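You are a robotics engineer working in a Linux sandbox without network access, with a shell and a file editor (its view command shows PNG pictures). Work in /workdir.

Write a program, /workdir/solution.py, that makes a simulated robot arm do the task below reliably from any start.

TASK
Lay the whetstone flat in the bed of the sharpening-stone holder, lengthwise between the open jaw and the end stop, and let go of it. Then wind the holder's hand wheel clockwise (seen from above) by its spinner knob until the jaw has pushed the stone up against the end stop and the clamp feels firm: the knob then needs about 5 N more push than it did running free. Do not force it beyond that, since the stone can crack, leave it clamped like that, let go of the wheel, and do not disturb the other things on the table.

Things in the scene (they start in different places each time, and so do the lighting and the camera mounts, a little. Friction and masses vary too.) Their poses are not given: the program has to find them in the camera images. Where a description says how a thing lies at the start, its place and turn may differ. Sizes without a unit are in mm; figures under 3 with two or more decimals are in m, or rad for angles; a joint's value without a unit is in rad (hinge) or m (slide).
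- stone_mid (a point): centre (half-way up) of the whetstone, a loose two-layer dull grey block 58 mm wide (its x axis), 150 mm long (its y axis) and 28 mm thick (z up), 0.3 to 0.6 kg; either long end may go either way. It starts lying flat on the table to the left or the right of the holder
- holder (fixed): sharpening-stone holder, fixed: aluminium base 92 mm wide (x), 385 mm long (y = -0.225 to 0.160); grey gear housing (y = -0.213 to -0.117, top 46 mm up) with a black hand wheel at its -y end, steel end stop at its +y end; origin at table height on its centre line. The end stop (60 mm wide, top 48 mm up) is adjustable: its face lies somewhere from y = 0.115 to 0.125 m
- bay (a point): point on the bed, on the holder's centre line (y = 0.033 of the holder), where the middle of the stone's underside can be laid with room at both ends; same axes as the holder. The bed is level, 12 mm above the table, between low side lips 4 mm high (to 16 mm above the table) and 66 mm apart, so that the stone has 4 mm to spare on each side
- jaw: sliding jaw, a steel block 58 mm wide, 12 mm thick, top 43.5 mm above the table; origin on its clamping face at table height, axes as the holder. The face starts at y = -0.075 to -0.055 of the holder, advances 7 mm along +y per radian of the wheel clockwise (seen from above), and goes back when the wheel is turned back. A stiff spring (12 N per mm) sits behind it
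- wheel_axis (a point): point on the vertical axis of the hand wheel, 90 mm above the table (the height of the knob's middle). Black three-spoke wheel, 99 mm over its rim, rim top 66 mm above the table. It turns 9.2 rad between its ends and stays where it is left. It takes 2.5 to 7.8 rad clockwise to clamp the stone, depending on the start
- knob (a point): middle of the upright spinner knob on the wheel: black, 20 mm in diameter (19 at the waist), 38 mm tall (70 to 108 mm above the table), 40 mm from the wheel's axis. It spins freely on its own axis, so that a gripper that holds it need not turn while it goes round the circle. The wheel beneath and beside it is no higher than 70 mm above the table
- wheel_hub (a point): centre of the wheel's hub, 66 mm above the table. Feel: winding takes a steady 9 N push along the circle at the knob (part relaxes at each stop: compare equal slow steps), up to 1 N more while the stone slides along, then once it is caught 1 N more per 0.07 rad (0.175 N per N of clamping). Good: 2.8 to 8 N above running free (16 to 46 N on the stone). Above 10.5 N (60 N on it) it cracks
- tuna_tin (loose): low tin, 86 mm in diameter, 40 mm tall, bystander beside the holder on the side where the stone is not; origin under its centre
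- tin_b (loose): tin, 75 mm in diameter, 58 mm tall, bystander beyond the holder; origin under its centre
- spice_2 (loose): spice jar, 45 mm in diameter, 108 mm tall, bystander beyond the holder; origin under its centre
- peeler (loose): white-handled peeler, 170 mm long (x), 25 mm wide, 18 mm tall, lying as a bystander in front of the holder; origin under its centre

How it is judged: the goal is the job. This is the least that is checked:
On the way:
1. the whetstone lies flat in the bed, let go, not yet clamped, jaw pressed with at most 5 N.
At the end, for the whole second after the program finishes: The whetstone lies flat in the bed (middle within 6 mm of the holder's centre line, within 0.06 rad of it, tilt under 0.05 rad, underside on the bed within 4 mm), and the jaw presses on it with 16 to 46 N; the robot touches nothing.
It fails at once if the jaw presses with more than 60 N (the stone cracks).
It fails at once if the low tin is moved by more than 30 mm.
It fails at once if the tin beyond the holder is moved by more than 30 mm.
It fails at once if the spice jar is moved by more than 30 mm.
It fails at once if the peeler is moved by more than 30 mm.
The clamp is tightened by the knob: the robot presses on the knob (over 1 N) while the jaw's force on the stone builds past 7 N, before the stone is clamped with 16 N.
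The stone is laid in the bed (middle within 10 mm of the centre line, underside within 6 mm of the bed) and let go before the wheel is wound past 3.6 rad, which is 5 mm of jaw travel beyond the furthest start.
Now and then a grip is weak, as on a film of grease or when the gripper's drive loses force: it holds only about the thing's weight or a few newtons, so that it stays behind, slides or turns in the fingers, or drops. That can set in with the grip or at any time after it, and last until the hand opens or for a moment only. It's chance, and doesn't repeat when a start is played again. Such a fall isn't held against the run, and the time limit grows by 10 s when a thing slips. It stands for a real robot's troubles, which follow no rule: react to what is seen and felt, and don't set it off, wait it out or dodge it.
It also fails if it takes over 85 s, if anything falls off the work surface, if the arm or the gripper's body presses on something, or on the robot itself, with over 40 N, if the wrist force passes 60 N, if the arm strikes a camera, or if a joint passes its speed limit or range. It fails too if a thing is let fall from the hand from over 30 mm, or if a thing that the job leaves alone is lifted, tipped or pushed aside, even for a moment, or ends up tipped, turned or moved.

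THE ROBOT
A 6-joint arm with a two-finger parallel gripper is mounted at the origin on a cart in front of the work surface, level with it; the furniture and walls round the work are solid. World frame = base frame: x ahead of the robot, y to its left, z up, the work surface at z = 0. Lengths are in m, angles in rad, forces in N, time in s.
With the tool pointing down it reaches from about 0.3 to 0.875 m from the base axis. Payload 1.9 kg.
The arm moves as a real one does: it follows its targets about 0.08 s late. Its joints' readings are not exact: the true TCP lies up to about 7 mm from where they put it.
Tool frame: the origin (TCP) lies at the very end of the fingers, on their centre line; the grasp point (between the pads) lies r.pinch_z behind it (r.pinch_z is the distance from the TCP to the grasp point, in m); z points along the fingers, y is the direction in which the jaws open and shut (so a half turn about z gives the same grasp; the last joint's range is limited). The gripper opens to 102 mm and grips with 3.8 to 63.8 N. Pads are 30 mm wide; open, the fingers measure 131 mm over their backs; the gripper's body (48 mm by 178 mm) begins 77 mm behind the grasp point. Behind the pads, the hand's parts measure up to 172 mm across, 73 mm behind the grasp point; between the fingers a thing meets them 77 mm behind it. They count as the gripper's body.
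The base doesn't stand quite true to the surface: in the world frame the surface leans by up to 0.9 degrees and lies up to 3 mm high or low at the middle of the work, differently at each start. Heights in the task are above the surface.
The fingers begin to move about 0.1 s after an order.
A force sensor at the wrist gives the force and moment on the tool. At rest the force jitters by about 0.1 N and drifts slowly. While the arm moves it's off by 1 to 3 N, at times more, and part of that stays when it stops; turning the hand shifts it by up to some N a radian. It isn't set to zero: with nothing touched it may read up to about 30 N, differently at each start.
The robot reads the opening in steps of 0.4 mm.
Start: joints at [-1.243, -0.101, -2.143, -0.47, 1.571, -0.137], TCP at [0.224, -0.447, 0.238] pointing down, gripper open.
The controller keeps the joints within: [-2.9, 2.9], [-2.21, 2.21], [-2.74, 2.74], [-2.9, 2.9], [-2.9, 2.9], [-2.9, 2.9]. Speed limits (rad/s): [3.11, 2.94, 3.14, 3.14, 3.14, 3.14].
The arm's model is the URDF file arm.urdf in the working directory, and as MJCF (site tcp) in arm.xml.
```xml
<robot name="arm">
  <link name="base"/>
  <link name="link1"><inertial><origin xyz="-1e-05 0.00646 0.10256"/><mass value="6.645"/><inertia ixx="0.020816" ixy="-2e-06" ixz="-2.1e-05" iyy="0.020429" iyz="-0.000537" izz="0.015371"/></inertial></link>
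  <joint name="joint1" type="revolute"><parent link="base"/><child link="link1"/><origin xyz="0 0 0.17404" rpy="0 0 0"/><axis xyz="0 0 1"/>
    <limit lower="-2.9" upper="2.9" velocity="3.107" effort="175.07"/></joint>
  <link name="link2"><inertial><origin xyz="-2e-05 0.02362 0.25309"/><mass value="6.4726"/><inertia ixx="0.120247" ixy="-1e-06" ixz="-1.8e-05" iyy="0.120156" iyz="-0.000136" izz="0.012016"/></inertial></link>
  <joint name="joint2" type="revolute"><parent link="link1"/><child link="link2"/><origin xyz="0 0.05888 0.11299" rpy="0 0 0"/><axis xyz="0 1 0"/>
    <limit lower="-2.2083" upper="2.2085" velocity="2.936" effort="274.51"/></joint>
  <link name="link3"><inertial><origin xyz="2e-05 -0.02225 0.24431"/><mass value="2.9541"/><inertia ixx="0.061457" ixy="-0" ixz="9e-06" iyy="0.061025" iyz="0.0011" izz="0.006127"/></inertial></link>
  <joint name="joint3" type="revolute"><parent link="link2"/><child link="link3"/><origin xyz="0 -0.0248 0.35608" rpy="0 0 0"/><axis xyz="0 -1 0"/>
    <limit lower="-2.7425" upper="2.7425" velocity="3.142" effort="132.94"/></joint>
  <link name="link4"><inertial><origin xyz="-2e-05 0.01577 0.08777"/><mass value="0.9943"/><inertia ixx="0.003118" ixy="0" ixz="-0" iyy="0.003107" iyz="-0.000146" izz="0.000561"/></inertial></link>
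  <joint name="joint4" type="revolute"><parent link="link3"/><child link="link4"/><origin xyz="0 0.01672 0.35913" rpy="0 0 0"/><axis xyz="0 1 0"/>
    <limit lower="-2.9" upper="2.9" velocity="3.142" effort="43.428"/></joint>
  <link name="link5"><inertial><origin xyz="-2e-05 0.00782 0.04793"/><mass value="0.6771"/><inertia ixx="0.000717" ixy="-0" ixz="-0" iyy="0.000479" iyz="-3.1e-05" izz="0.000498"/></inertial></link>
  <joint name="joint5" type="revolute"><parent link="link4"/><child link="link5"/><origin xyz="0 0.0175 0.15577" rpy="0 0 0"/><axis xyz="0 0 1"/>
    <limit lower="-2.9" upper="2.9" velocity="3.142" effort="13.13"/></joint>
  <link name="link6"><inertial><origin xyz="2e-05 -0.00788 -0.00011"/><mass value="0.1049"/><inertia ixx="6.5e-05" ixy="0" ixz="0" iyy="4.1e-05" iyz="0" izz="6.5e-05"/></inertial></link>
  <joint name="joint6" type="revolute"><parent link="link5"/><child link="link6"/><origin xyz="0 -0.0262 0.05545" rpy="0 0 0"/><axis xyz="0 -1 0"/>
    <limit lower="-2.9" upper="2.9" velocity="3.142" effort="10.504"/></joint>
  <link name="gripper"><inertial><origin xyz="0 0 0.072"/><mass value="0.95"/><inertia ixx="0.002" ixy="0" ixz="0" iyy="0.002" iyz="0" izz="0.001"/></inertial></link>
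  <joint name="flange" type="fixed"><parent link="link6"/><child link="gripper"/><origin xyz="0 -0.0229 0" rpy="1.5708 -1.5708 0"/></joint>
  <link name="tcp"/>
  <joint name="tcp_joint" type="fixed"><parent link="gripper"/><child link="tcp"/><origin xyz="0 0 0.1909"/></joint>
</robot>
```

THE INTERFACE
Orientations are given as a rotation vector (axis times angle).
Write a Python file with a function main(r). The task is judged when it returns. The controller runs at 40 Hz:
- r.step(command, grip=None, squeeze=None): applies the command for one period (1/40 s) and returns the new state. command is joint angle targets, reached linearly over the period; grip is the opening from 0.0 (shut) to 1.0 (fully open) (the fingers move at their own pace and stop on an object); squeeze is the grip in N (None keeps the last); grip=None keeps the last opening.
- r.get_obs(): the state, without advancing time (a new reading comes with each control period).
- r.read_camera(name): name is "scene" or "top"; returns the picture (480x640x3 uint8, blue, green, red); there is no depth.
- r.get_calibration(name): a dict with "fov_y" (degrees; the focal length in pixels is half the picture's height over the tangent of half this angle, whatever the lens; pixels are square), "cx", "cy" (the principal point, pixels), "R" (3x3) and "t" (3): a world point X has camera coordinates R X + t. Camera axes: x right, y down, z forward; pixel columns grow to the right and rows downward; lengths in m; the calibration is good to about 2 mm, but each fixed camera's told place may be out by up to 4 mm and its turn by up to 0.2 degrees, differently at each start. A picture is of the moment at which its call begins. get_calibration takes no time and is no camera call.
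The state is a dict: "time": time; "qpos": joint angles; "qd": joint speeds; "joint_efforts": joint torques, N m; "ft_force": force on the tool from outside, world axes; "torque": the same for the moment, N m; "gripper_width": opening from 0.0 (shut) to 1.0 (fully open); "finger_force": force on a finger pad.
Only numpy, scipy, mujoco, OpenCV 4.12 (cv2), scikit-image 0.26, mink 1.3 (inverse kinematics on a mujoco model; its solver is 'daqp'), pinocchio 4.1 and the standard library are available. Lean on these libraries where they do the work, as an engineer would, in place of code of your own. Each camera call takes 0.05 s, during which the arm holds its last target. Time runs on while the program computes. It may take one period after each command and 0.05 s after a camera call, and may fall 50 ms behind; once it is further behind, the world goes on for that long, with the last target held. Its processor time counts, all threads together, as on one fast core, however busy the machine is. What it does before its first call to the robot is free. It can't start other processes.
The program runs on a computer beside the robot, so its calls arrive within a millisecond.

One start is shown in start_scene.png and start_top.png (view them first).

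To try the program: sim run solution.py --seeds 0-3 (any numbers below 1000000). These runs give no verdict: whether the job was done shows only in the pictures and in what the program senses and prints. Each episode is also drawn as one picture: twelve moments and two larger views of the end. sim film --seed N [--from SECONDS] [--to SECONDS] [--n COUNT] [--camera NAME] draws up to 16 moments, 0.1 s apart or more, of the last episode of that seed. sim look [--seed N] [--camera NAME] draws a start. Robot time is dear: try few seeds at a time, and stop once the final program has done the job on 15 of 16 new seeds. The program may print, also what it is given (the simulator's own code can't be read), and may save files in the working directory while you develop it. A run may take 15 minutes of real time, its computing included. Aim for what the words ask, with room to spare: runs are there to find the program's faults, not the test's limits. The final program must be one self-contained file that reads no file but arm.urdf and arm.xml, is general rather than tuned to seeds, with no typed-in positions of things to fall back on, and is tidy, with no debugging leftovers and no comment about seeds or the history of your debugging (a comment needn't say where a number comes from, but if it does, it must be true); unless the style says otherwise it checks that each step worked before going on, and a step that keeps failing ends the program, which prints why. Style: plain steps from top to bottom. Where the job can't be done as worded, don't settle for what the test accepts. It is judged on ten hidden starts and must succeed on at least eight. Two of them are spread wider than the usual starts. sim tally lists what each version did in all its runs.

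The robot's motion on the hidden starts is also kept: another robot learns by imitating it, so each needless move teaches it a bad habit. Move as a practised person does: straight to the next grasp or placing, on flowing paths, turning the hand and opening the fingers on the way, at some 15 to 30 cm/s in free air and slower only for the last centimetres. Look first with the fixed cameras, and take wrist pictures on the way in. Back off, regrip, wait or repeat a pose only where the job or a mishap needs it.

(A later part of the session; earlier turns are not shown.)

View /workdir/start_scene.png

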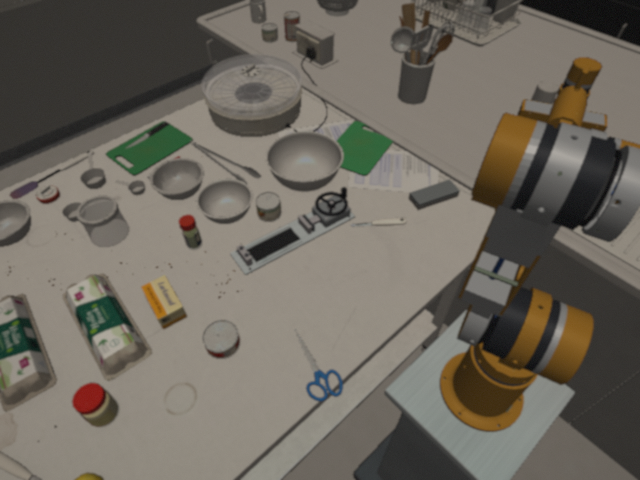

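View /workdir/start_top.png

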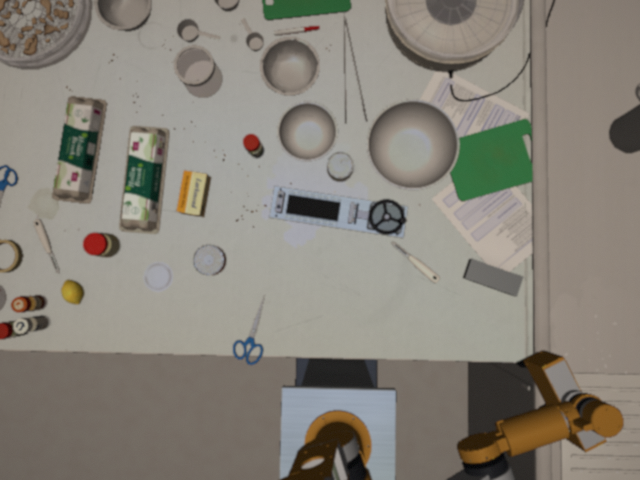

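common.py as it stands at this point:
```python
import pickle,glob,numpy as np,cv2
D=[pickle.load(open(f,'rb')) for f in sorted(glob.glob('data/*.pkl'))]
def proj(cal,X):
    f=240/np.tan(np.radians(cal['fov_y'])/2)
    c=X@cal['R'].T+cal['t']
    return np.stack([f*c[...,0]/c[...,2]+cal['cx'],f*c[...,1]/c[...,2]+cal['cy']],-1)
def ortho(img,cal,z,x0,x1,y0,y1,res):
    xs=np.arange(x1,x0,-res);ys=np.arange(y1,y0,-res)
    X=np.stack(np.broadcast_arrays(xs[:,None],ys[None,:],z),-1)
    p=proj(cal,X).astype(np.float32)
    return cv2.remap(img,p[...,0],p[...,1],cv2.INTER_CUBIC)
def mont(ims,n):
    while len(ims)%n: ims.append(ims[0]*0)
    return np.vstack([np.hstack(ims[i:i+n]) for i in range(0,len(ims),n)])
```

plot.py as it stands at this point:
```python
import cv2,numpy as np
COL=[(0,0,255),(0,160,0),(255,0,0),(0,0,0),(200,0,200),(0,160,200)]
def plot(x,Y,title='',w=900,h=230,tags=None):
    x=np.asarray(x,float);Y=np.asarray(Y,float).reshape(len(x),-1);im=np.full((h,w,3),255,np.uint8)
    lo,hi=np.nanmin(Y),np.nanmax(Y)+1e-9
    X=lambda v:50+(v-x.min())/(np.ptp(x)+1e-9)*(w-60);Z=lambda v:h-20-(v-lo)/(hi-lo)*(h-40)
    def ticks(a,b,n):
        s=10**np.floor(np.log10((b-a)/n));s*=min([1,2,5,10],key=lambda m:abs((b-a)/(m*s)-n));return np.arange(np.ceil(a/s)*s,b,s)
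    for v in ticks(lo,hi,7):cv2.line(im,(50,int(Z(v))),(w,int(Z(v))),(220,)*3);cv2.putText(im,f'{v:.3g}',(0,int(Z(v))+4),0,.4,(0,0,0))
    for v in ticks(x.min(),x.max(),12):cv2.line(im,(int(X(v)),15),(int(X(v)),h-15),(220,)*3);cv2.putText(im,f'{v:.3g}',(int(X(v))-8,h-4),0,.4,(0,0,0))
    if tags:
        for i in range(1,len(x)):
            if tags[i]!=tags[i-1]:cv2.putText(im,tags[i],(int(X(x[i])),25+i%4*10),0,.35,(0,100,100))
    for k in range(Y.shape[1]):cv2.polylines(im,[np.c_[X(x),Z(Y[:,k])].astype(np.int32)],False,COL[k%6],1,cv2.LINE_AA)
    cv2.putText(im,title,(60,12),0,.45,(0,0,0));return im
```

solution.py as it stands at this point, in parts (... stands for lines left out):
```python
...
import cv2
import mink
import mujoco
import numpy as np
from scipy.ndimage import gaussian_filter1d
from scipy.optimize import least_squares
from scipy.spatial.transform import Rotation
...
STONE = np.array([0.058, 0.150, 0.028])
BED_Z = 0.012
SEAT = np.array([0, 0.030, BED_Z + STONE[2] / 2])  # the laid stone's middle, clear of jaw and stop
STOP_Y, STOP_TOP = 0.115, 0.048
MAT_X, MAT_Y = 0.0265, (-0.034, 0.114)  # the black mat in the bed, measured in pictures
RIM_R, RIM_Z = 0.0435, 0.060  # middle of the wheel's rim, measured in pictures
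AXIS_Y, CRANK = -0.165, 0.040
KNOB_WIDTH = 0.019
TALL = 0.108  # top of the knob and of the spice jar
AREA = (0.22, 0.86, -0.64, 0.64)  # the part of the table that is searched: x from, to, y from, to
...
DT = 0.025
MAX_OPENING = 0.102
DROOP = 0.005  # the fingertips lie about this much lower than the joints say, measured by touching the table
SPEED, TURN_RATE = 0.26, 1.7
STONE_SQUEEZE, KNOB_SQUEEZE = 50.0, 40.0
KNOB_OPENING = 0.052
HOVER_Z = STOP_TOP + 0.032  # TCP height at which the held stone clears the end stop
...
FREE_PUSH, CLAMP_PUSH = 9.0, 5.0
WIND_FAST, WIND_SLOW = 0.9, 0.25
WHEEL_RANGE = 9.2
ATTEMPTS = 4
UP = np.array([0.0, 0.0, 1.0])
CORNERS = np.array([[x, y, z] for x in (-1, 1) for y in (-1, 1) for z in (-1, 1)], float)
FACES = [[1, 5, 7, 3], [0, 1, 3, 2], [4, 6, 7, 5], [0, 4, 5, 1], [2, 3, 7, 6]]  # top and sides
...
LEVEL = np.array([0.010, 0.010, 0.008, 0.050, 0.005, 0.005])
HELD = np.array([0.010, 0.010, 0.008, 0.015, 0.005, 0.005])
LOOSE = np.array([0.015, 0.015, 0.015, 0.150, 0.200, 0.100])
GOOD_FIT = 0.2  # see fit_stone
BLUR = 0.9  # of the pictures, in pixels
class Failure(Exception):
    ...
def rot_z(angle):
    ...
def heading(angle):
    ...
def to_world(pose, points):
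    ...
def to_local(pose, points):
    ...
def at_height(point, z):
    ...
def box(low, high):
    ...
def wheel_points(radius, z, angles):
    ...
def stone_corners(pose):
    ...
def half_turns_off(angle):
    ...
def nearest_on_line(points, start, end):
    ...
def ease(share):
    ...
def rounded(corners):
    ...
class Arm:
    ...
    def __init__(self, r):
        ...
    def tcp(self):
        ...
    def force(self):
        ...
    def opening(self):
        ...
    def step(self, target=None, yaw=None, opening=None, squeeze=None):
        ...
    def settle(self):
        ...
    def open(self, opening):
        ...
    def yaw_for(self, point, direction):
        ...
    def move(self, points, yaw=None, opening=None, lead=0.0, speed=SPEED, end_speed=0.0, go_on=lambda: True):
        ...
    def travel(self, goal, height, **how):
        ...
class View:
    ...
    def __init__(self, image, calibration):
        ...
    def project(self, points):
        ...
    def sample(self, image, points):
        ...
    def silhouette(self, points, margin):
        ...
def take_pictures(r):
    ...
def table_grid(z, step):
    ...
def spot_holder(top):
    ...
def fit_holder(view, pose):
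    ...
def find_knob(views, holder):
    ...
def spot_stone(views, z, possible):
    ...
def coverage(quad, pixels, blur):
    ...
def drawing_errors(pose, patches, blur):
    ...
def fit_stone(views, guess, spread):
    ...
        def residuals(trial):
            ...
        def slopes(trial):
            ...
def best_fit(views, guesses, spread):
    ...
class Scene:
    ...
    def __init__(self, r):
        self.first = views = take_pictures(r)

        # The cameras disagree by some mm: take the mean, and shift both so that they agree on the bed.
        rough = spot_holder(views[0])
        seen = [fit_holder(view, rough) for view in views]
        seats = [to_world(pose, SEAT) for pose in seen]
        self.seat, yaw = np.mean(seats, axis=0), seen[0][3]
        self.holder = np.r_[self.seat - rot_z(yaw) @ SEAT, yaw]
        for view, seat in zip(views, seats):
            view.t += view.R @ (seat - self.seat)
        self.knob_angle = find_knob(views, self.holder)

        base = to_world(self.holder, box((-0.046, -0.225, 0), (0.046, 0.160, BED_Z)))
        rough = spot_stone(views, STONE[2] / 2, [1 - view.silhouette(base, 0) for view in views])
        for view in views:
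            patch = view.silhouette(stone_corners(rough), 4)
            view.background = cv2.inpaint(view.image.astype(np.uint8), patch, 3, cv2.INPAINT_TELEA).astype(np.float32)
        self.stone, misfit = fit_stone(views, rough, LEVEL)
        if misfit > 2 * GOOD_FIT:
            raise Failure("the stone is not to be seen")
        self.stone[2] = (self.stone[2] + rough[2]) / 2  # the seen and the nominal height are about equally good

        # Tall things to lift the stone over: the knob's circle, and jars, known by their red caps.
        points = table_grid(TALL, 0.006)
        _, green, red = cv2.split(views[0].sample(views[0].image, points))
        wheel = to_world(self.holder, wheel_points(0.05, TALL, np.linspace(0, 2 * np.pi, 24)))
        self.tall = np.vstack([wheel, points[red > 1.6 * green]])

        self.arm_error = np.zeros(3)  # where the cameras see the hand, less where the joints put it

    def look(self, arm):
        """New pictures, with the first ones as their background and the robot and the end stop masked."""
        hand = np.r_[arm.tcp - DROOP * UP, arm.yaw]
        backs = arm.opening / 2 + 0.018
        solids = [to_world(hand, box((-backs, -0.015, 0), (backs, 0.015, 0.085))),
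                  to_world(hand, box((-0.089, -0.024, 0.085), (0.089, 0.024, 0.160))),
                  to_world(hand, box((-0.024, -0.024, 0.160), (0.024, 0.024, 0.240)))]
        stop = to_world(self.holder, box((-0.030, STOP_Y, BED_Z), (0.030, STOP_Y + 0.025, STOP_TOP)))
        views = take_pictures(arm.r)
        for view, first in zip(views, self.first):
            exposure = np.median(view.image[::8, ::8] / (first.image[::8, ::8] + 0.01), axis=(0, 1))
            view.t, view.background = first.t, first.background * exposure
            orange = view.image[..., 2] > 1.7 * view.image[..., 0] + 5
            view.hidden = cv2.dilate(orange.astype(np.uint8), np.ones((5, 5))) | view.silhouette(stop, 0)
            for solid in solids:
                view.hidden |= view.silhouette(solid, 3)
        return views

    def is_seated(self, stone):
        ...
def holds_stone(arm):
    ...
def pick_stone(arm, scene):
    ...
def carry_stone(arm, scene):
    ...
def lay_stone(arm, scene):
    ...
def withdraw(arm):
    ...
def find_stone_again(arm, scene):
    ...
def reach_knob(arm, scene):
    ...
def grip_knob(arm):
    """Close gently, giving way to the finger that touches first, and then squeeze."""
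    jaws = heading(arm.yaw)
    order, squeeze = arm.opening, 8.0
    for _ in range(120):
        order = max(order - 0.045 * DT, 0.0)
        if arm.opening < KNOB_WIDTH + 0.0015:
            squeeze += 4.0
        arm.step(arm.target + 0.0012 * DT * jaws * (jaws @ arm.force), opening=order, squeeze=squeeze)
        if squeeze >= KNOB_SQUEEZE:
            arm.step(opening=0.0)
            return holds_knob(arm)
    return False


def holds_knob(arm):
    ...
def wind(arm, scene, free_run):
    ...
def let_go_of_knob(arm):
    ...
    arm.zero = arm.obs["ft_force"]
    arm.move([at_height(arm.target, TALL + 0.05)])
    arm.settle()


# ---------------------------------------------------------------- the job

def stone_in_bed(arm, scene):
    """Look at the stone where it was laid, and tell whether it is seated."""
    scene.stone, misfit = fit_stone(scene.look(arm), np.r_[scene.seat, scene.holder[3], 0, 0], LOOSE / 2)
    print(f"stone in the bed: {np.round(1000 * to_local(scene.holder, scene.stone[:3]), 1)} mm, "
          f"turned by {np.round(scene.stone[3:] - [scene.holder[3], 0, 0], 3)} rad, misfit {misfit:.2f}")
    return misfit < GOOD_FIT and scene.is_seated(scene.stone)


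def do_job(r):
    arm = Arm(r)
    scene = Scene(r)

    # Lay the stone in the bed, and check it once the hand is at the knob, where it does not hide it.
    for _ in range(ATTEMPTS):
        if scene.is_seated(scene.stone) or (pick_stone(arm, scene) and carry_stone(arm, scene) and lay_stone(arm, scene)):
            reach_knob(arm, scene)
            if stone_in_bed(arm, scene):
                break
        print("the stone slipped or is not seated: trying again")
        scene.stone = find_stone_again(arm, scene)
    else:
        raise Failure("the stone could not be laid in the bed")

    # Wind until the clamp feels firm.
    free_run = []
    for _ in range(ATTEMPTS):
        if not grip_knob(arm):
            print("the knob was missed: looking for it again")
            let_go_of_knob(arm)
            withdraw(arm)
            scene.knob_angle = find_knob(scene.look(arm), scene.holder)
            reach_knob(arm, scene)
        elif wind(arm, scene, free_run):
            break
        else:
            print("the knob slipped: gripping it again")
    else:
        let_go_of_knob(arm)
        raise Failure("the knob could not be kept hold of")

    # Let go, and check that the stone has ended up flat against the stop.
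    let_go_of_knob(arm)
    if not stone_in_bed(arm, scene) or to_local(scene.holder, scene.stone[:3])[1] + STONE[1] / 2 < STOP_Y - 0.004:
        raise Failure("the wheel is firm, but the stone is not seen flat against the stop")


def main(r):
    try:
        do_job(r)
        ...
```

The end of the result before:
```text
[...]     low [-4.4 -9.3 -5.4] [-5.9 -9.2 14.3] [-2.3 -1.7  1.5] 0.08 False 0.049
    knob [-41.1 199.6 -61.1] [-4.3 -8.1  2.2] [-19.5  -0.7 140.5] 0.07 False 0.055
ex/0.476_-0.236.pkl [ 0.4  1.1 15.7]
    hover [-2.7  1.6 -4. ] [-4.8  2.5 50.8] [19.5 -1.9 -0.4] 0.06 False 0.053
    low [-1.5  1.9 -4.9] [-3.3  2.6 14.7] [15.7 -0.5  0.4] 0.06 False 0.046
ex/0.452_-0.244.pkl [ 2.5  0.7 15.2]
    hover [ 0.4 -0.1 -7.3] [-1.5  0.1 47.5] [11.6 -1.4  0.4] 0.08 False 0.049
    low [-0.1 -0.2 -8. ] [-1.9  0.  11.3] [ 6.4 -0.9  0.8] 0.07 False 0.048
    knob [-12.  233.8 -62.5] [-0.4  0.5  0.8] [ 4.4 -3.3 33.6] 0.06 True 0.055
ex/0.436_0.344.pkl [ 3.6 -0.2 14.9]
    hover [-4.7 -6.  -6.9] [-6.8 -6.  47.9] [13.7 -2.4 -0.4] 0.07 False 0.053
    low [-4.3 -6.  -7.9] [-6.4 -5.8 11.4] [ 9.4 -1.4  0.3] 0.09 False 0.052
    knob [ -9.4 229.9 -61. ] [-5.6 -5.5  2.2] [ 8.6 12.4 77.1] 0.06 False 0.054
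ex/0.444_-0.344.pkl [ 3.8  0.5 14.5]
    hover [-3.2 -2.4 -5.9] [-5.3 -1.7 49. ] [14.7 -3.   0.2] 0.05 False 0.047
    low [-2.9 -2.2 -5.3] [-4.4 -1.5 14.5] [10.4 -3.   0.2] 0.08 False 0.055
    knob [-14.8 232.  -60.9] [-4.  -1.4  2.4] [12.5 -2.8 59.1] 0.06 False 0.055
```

```bash
cd /workdir; cat > wrap.py <<'E'

import pickle as _p, os as _o, sys as _s
_main=main
class _R:
    def __init__(s,r): s.r=r;s.log=[];s.pics=[];s.pinch_z=r.pinch_z;s.sq=None
    def get_obs(s): return s.r.get_obs()
    def get_calibration(s,n): return s.r.get_calibration(n)
    def read_camera(s,n):
        im=s.r.read_camera(n);s.pics.append((n,im,s.r.get_calibration(n),len(s.log)));return im
    def step(s,q,grip=None,squeeze=None):
        f=_s._getframe(1);arm=f.f_locals['self'];names=[]
        while f: names.append(f.f_code.co_name);f=f.f_back
        tag=names[names.index('do_job')-1]
        if 'FAULT' in globals(): grip,squeeze=FAULT(s,tag,arm,grip,squeeze)
        o=s.r.step(q,grip=grip,squeeze=squeeze)
        s.log.append(dict(o,tag=tag,target=arm.target.copy(),tcp=arm.tcp,zero=arm.zero.copy(),yaw=arm.yaw))
        if len(s.log)%200==0:s.save()
        return o
    def save(s):
        pass
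def main(r):
    w=_R(r)
    try:_main(w)
    finally:
        _o.makedirs('logs',exist_ok=True)
        L=w.log;name='logs/%05d.pkl'%(w.pics[0][2]['t'][0]*1e6%1e5)
        _p.dump(dict(log=L,pics=w.pics),open(name,'wb'))
        out=[];
        for l in L:
            if not out or out[-1][0]!=l['tag']: out.append([l['tag'],l['time'],0])
            out[-1][2]=max(out[-1][2],np.linalg.norm(l['ft_force']-l['zero']))
        print(name,' '.join('%s@%.1f(%.0fN)'%tuple(o) for o in out))
E
cat > show.py <<'E'
from common import *;from plot import *
import sys
cols=[]
for f in sys.argv[1:]:
    d=pickle.load(open(f'logs/{f}.pkl','rb'));L=d['log'];g=lambda k:np.array([l[k] for l in L]);t=g('time');T=[x[:9] for x in g('tag')]
    v=np.linalg.norm(np.gradient(g('tcp'),t,axis=0),axis=1);F=g('ft_force')-g('zero');w=1800//len(sys.argv[1:])
    cols.append(np.vstack([plot(t,np.c_[F,np.hypot(F[:,0],F[:,1])],f+' F',tags=T,h=400,w=w),plot(t,np.c_[v,g('tcp')[:,2]],'v,z',w=w),plot(t,g('qd'),'qd',w=w),plot(t,np.c_[g('gripper_width')*102,g('finger_force')],'w,ff',w=w)]))
cv2.imwrite('z.png',np.hstack(cols))
E
cat solution.py wrap.py > dev.py; sim run dev.py --seeds 6-9 | grep -v drawn
```

```text
seed 6: ran (21.3 s, 0.57 s of it while the program computed)
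  peaks (forces smoothed over 0.04 s; joint_speed as a share of its limit): {'wrist_N': 15.19, 'joint_speed': 0.62}
  printed:
    held stone: [ 0.8 31.2 74.6] mm in the holder's frame, tipped by -0.00 rad, misfit 0.06
    stone in the bed: [ 1.4 30.2 26. ] mm, turned by [-0.007 -0.011  0.034] rad, misfit 0.07
    clamped: 14.3 N on the knob, against 9.3 N running free
    stone in the bed: [ 0.3 29.1 29.1] mm, turned by [-0.026 -0.048  0.01 ] rad, misfit 0.12
    stopped: the wheel is firm, but the stone is not seen flat against the stop
    logs/16312.pkl pick_stone@0.5(3N) carry_stone@2.9(8N) lay_stone@5.7(8N) reach_knob@7.7(3N) grip_knob@10.5(14N) wind@11.6(16N) let_go_of_knob@18.6(16N)
seed 7: ran (22.54 s, 0.54 s of it while the program computed)
  peaks (forces smoothed over 0.04 s; joint_speed as a share of its limit): {'wrist_N': 15.75, 'joint_speed': 0.62}
  printed:
    held stone: [-4.7 27.5 77.2] mm in the holder's frame, tipped by -0.00 rad, misfit 0.07
    stone in the bed: [ 0.9 30.4 26. ] mm, turned by [-0.008  0.009  0.024] rad, misfit 0.06
    clamped: 14.3 N on the knob, against 9.3 N running free
    stone in the bed: [-0.4 34.  27.7] mm, turned by [-0.011 -0.019  0.02 ] rad, misfit 0.12
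    stopped: the wheel is firm, but the stone is not seen flat against the stop
    logs/19651.pkl pick_stone@0.5(7N) carry_stone@4.8(7N) lay_stone@7.0(9N) reach_knob@8.7(4N) grip_knob@11.6(12N) wind@12.6(16N) let_go_of_knob@19.9(16N)
seed 8: ran (21.16 s, 0.58 s of it while the program computed)
  peaks (forces smoothed over 0.04 s; joint_speed as a share of its limit): {'wrist_N': 14.26, 'joint_speed': 0.63}
  printed:
    held stone: [-2.8 28.1 76. ] mm in the holder's frame, tipped by -0.00 rad, misfit 0.05
    stone in the bed: [ 1.  30.5 26.2] mm, turned by [-0.005 -0.003  0.013] rad, misfit 0.05
    clamped: 14.1 N on the knob, against 9.1 N running free
    stone in the bed: [-0.5 28.3 31.1] mm, turned by [-0.02  -0.043 -0.016] rad, misfit 0.11
    stopped: the wheel is firm, but the stone is not seen flat against the stop
    logs/40297.pkl pick_stone@0.5(14N) carry_stone@2.7(7N) lay_stone@5.8(6N) reach_knob@7.8(4N) grip_knob@10.6(8N) wind@11.7(15N) let_go_of_knob@18.4(14N)
seed 9: ran (22.08 s, 0.51 s of it while the program computed)
  peaks (forces smoothed over 0.04 s; joint_speed as a share of its limit): {'wrist_N': 20.38, 'joint_speed': 0.6}
  printed:
    held stone: [-2.3 29.6 77.1] mm in the holder's frame, tipped by -0.00 rad, misfit 0.07
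    stone in the bed: [ 1.8 30.1 26.8] mm, turned by [-0.001 -0.004 -0.001] rad, misfit 0.05
    clamped: 14.4 N on the knob, against 9.4 N running free
    stone in the bed: [ 0.3 41.7 30.7] mm, turned by [-0.02  -0.057 -0.036] rad, misfit 0.08
    stopped: the wheel is firm, but the stone is not seen flat against the stop
    logs/46410.pkl pick_stone@0.5(3N) carry_stone@3.0(7N) lay_stone@5.1(8N) reach_knob@6.9(3N) grip_knob@9.8(10N) wind@10.9(22N) let_go_of_knob@19.4(16N)
4 run
```

```bash
cd /workdir; python3 show.py 40297 46410; python3 -c "
from common import *
ims=[]
for f in ('16312','19651','40297','46410'):
    P=pickle.load(open(f'logs/{f}.pkl','rb'))['pics']
    for n,im,c,_ in P[-2:]:
        u=proj(c,np.array([.6,0.05,0.02]));ims.append(cv2.convertScaleAbs(cv2.resize(cv2.getRectSubPix(im,(150,110),(u[0],u[1])),None,fx=3,fy=3,interpolation=2),alpha=1.4))
cv2.imwrite('z2.png',mont(ims,4))"
```

View /workdir/z.png

View /workdir/z2.png

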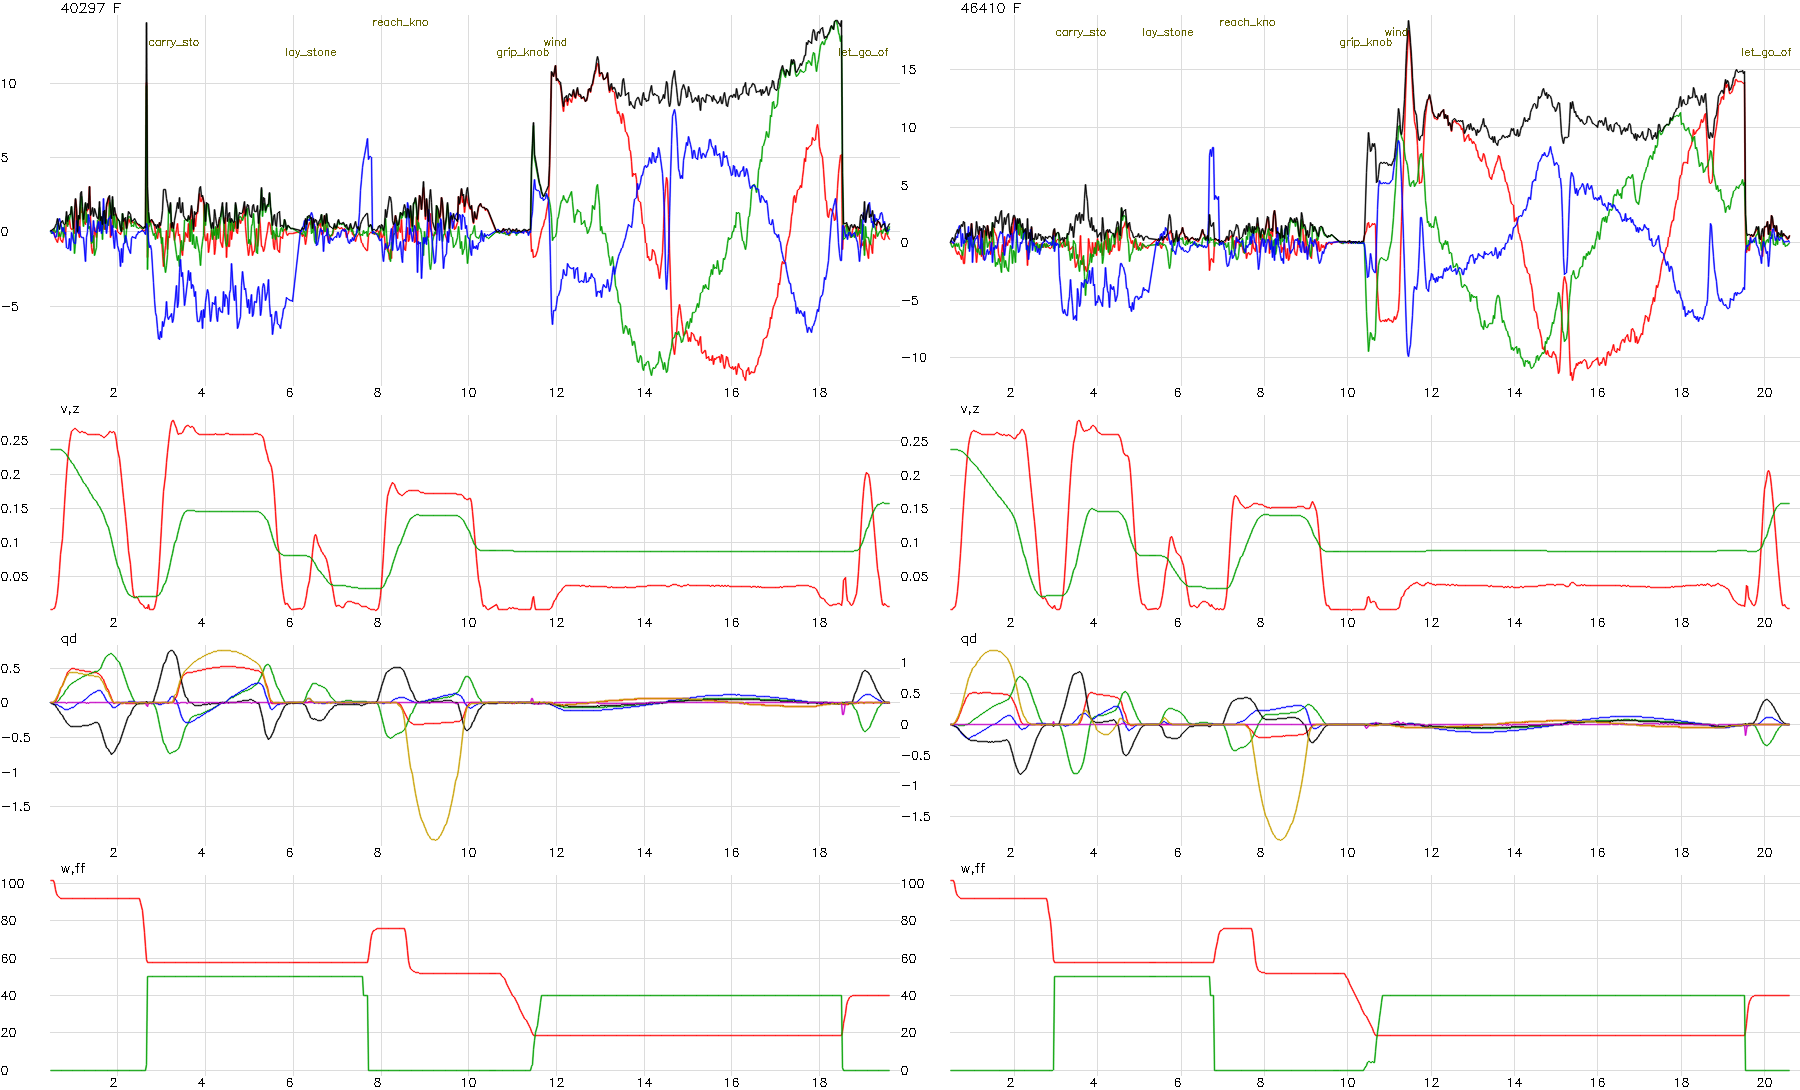

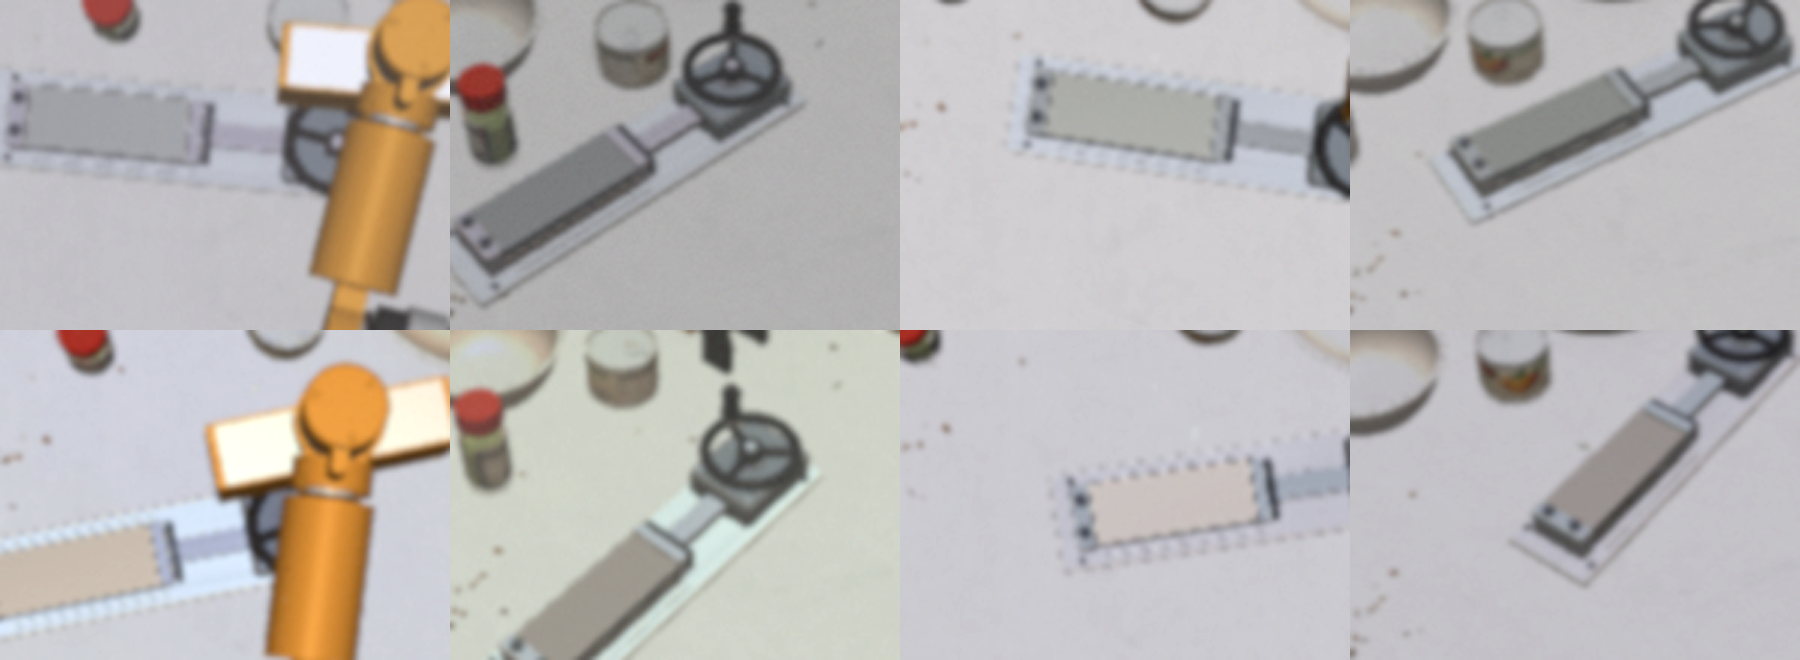

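```bash
cd /workdir; python3 - <<'E'
s=open('solution.py').read()
s=s.replace('''        self.arm_error = np.zeros(3)''','''        self.ignored = [box((-0.030, STOP_Y, BED_Z), (0.030, STOP_Y + 0.025, STOP_TOP))]  # the stop hides the stone
        self.arm_error = np.zeros(3)''')
s=s.replace('''        stop = to_world(self.holder, box((-0.030, STOP_Y, BED_Z), (0.030, STOP_Y + 0.025, STOP_TOP)))
''','')
s=s.replace(''' | view.silhouette(stop, 0)
''','''
            for solid in self.ignored:
                view.hidden |= view.silhouette(to_world(self.holder, solid), 0)
''').replace("the robot and the end stop masked","with what may hide the stone masked")
s=s.replace('''    # Let go, and check that the stone has ended up flat against the stop.
    let_go_of_knob(arm)
    if not stone_in_bed(arm, scene) or to_local(scene.holder, scene.stone[:3])[1] + STONE[1] / 2 < STOP_Y - 0.004:
        raise Failure("the wheel is firm, but the stone is not seen flat against the stop")''','''    # Let go, and check that the stone still lies flat. The jaw has moved since the background was seen.
    let_go_of_knob(arm)
    scene.ignored.append(box((-0.036, -0.120, BED_Z), (0.036, -0.015, STOP_TOP)))
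    if not stone_in_bed(arm, scene, LEVEL / 2):
        raise Failure("the wheel is firm, but the stone is not seen flat in the bed")''')
s=s.replace("def stone_in_bed(arm, scene):","def stone_in_bed(arm, scene, spread):").replace("0, 0], LOOSE / 2)","0, 0], spread)").replace("if stone_in_bed(arm, scene):","if stone_in_bed(arm, scene, LOOSE / 2):")
s=s.replace("order - 0.045 * DT","order - 0.055 * DT")
open('solution.py','w').write(s)
w=open('wrap.py').read()
w+='''        W=[l for l in L if l['tag']=='wind']
        if len(W)>80:
            P=np.array([l['tcp'][:2] for l in W]);F=np.array([(l['ft_force']-l['zero'])[:2] for l in W])
            c=least_squares(lambda c:np.linalg.norm(P-c,axis=1)-.04,P.mean(0),loss='soft_l1',f_scale=.001).x
            a=-np.unwrap(np.arctan2(*(P-c).T[::-1]));ft=F[:,0]*np.sin(a)+F[:,1]*np.cos(a);m=a>a[-1]-1.2
            f=least_squares(lambda p:p[0]+np.maximum(a[m]-p[1],0)/0.07-ft[m],[9.5,a[-1]-.3])
            print('turned %.2f, past kink %.3f rad -> about %.0f N, rms %.2f'%(a[-1]-a[0],a[-1]-f.x[1],84*(a[-1]-f.x[1])+2,f.fun.std()))
'''
open('wrap.py','w').write(w)
E
cat solution.py wrap.py > dev.py; sim run dev.py --seeds 100-111 | grep -v drawn
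```

```text
seed 100: ran (21.84 s, 0.52 s of it while the program computed)
  peaks (forces smoothed over 0.04 s; joint_speed as a share of its limit): {'wrist_N': 14.86, 'joint_speed': 0.45}
  printed:
    held stone: [-1.  27.9 75.5] mm in the holder's frame, tipped by -0.00 rad, misfit 0.07
    stone in the bed: [ 1.  30.4 24.9] mm, turned by [-0.01   0.002  0.036] rad, misfit 0.08
    clamped: 14.3 N on the knob, against 9.2 N running free
    stone in the bed: [ 0.1 37.9 26.3] mm, turned by [-0.001 -0.     0.001] rad, misfit 0.07
    done
    logs/05205.pkl pick_stone@0.5(10N) carry_stone@2.6(8N) lay_stone@5.4(8N) reach_knob@7.4(4N) grip_knob@10.2(10N) wind@11.2(16N) let_go_of_knob@19.2(16N)
    turned 6.56, past kink 0.354 rad -> about 32 N, rms 0.44
seed 101: ran (20.32 s, 0.57 s of it while the program computed)
  peaks (forces smoothed over 0.04 s; joint_speed as a share of its limit): {'wrist_N': 15.36, 'joint_speed': 0.65}
  printed:
    held stone: [-3.2 29.9 77.6] mm in the holder's frame, tipped by -0.00 rad, misfit 0.07
    stone in the bed: [ 1.1 30.3 25.5] mm, turned by [ 0.009 -0.002  0.033] rad, misfit 0.06
    clamped: 14.5 N on the knob, against 9.5 N running free
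    stone in the bed: [-0.2 38.9 28.1] mm, turned by [ 0.007 -0.    -0.   ] rad, misfit 0.06
    done
    logs/14209.pkl pick_stone@0.5(11N) carry_stone@2.8(7N) lay_stone@5.6(8N) reach_knob@7.5(3N) grip_knob@10.4(16N) wind@11.4(16N) let_go_of_knob@17.6(16N)
    turned 5.00, past kink 0.355 rad -> about 32 N, rms 0.31
seed 102: ran (22.15 s, 0.53 s of it while the program computed)
  peaks (forces smoothed over 0.04 s; joint_speed as a share of its limit): {'wrist_N': 18.11, 'joint_speed': 0.65}
  printed:
    held stone: [-3.1 29.4 75.5] mm in the holder's frame, tipped by -0.00 rad, misfit 0.09
    stone in the bed: [-0.6 30.9 27.9] mm, turned by [-0.001  0.016  0.077] rad, misfit 0.10
    clamped: 14.5 N on the knob, against 9.4 N running free
    stone in the bed: [ 0.3 38.9 27.1] mm, turned by [-0.002  0.     0.   ] rad, misfit 0.10
    done
    logs/72514.pkl pick_stone@0.5(3N) carry_stone@4.8(7N) lay_stone@7.1(9N) reach_knob@8.9(4N) grip_knob@11.8(18N) wind@12.8(19N) let_go_of_knob@19.5(15N)
    turned 5.41, past kink 0.368 rad -> about 33 N, rms 0.42
seed 103: ran (27.34 s, 1.64 s of it while the program computed)
  peaks (forces smoothed over 0.04 s; joint_speed as a share of its limit): {'wrist_N': 17.73, 'joint_speed': 0.51}
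  printed:
    the stone slipped or is not seated: trying again
    stone seen at [0.539 0.304 0.016 2.489 0.005 0.05 ], misfit 0.06
    held stone: [-3.7 37.2 73.8] mm in the holder's frame, tipped by -0.00 rad, misfit 0.05
    stone in the bed: [ 1.5 30.7 25.6] mm, turned by [ 0.006  0.011 -0.009] rad, misfit 0.05
    clamped: 14.5 N on the knob, against 9.4 N running free
    stone in the bed: [ 0.9 39.9 26.9] mm, turned by [ 0.006 -0.    -0.   ] rad, misfit 0.05
    done
    logs/28692.pkl pick_stone@0.5(8N) carry_stone@4.8(10N) find_stone_again@5.5(2N) pick_stone@8.0(8N) carry_stone@9.3(8N) lay_stone@11.2(8N) reach_knob@13.1(3N) grip_knob@16.0(17N) wind@17.0(16N) let_go_of_knob@24.7(15N)
    turned 6.26, past kink 0.350 rad -> about 31 N, rms 0.29
seed 104: ran (19.96 s, 0.53 s of it while the program computed)
  peaks (forces smoothed over 0.04 s; joint_speed as a share of its limit): {'wrist_N': 14.59, 'joint_speed': 0.64}
  printed:
    held stone: [-6.1 23.9 75.7] mm in the holder's frame, tipped by -0.00 rad, misfit 0.06
    stone in the bed: [ 0.4 30.3 26.6] mm, turned by [-0.007  0.006  0.048] rad, misfit 0.06
    clamped: 14.1 N on the knob, against 9.0 N running free
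    stone in the bed: [ 0.5 37.4 27.2] mm, turned by [-0.004 -0.     0.001] rad, misfit 0.06
    done
    logs/51876.pkl pick_stone@0.5(3N) carry_stone@2.9(9N) lay_stone@5.5(8N) reach_knob@7.4(5N) grip_knob@10.2(12N) wind@11.2(16N) let_go_of_knob@17.3(15N)
    turned 4.82, past kink 0.340 rad -> about 31 N, rms 0.36
seed 105: ran (21.51 s, 0.51 s of it while the program computed)
  peaks (forces smoothed over 0.04 s; joint_speed as a share of its limit): {'wrist_N': 17.24, 'joint_speed': 0.63}
  printed:
    held stone: [-0.3 32.6 76.4] mm in the holder's frame, tipped by -0.00 rad, misfit 0.06
    stone in the bed: [ 0.8 30.4 26.3] mm, turned by [-0.011 -0.015  0.003] rad, misfit 0.06
    clamped: 14.3 N on the knob, against 9.3 N running free
    stone in the bed: [ 0.7 40.1 26.4] mm, turned by [ 0.002 -0.     0.   ] rad, misfit 0.05
    done
    logs/71459.pkl pick_stone@0.5(4N) carry_stone@5.1(7N) lay_stone@7.2(9N) reach_knob@9.3(4N) grip_knob@12.1(16N) wind@13.1(15N) let_go_of_knob@18.9(15N)
    turned 4.60, past kink 0.345 rad -> about 31 N, rms 0.25
seed 106: ran (31.36 s, 2.78 s of it while the program computed)
  peaks (forces smoothed over 0.04 s; joint_speed as a share of its limit): {'wrist_N': 15.62, 'joint_speed': 0.61}
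  printed:
    the stone slipped or is not seated: trying again
    stone seen at [ 0.603 -0.292  0.014  2.8    0.043 -0.113], misfit 0.14
    stone seen at [ 0.603 -0.295  0.013  2.828 -0.015 -0.047], misfit 0.11
    held stone: [-1.7 26.6 73.8] mm in the holder's frame, tipped by -0.00 rad, misfit 0.06
    stone in the bed: [ 0.5 30.3 25.1] mm, turned by [0.    0.004 0.028] rad, misfit 0.06
    clamped: 14.5 N on the knob, against 9.3 N running free
    stone in the bed: [ 0.4 37.6 24.6] mm, turned by [-0.005 -0.     0.   ] rad, misfit 0.05
    done
    logs/00700.pkl pick_stone@0.4(6N) carry_stone@3.3(11N) find_stone_again@3.8(3N) pick_stone@10.2(3N) carry_stone@13.0(6N) lay_stone@15.6(8N) reach_knob@17.4(4N) grip_knob@20.3(4N) wind@21.2(16N) let_go_of_knob@28.7(15N)
    turned 5.94, past kink 0.390 rad -> about 35 N, rms 0.32
seed 107: ran (19.21 s, 0.53 s of it while the program computed)
  peaks (forces smoothed over 0.04 s; joint_speed as a share of its limit): {'wrist_N': 14.07, 'joint_speed': 0.63}
  printed:
    held stone: [-4.6 27.3 76.7] mm in the holder's frame, tipped by -0.00 rad, misfit 0.06
    stone in the bed: [ 1.  30.2 26.5] mm, turned by [ 0.003 -0.005  0.019] rad, misfit 0.05
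    clamped: 14.2 N on the knob, against 9.2 N running free
    stone in the bed: [ 1.2 39.5 26.8] mm, turned by [ 0.004 -0.     0.   ] rad, misfit 0.05
    done
    logs/50712.pkl pick_stone@0.5(4N) carry_stone@2.9(6N) lay_stone@5.2(6N) reach_knob@7.1(3N) grip_knob@9.9(9N) wind@10.9(15N) let_go_of_knob@16.6(15N)
    turned 4.57, past kink 0.333 rad -> about 30 N, rms 0.37
seed 108: ran (21.84 s, 0.52 s of it while the program computed)
  peaks (forces smoothed over 0.04 s; joint_speed as a share of its limit): {'wrist_N': 15.57, 'joint_speed': 0.64}
  printed:
    held stone: [-5.2 24.2 75.2] mm in the holder's frame, tipped by -0.01 rad, misfit 0.07
    stone in the bed: [ 0.9 30.8 26.2] mm, turned by [-0.013 -0.008  0.025] rad, misfit 0.06
    clamped: 14.5 N on the knob, against 9.4 N running free
    stone in the bed: [ 0.4 38.  27. ] mm, turned by [0.001 0.    0.001] rad, misfit 0.06
    done
    logs/32768.pkl pick_stone@0.5(12N) carry_stone@4.8(8N) lay_stone@6.8(9N) reach_knob@8.7(3N) grip_knob@11.5(9N) wind@12.5(16N) let_go_of_knob@19.2(15N)
    turned 5.40, past kink 0.365 rad -> about 33 N, rms 0.30
seed 109: ran (19.14 s, 0.52 s of it while the program computed)
  peaks (forces smoothed over 0.04 s; joint_speed as a share of its limit): {'wrist_N': 14.52, 'joint_speed': 0.65}
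  printed:
    held stone: [-2.3 28.8 78. ] mm in the holder's frame, tipped by -0.00 rad, misfit 0.06
    stone in the bed: [ 1.5 30.3 25.2] mm, turned by [ 0.003 -0.007  0.041] rad, misfit 0.05
    clamped: 14.4 N on the knob, against 9.3 N running free
    stone in the bed: [-0.5 38.4 28.9] mm, turned by [ 0.002 -0.     0.   ] rad, misfit 0.05
    done
    logs/21919.pkl pick_stone@0.5(6N) carry_stone@2.7(8N) lay_stone@5.4(7N) reach_knob@7.4(4N) grip_knob@10.3(11N) wind@11.2(15N) let_go_of_knob@16.5(15N)
    turned 4.16, past kink 0.356 rad -> about 32 N, rms 0.31
seed 110: ran (20.21 s, 0.51 s of it while the program computed)
  peaks (forces smoothed over 0.04 s; joint_speed as a share of its limit): {'wrist_N': 15.46, 'joint_speed': 0.63}
  printed:
    held stone: [-5.6 26.5 73.8] mm in the holder's frame, tipped by -0.00 rad, misfit 0.07
    stone in the bed: [-0.5 30.8 27.2] mm, turned by [-0.01   0.001  0.024] rad, misfit 0.07
    clamped: 14.4 N on the knob, against 9.4 N running free
    stone in the bed: [-0.6 35.7 26.6] mm, turned by [0.003 0.    0.   ] rad, misfit 0.06
    done
    logs/14839.pkl pick_stone@0.4(5N) carry_stone@2.5(7N) lay_stone@5.8(7N) reach_knob@7.8(4N) grip_knob@10.7(7N) wind@11.6(16N) let_go_of_knob@17.6(16N)
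    turned 4.69, past kink 0.360 rad -> about 32 N, rms 0.41
seed 111: ran (20.06 s, 0.41 s of it while the program computed)
  peaks (forces smoothed over 0.04 s; joint_speed as a share of its limit): {'wrist_N': 14.36, 'joint_speed': 0.62}
  printed:
    held stone: [-3.5 29.5 75.5] mm in the holder's frame, tipped by -0.00 rad, misfit 0.06
    stone in the bed: [ 0.8 29.9 24.9] mm, turned by [-0.    -0.005 -0.002] rad, misfit 0.06
    clamped: 14.2 N on the knob, against 9.2 N running free
    stone in the bed: [ 0.9 39.7 24.6] mm, turned by [ 0.001 -0.    -0.   ] rad, misfit 0.05
    done
    logs/61017.pkl pick_stone@0.5(4N) carry_stone@2.7(8N) lay_stone@5.2(8N) reach_knob@7.3(3N) grip_knob@10.1(3N) wind@11.1(16N) let_go_of_knob@17.4(15N)
    turned 4.98, past kink 0.356 rad -> about 32 N, rms 0.37
12 run
```

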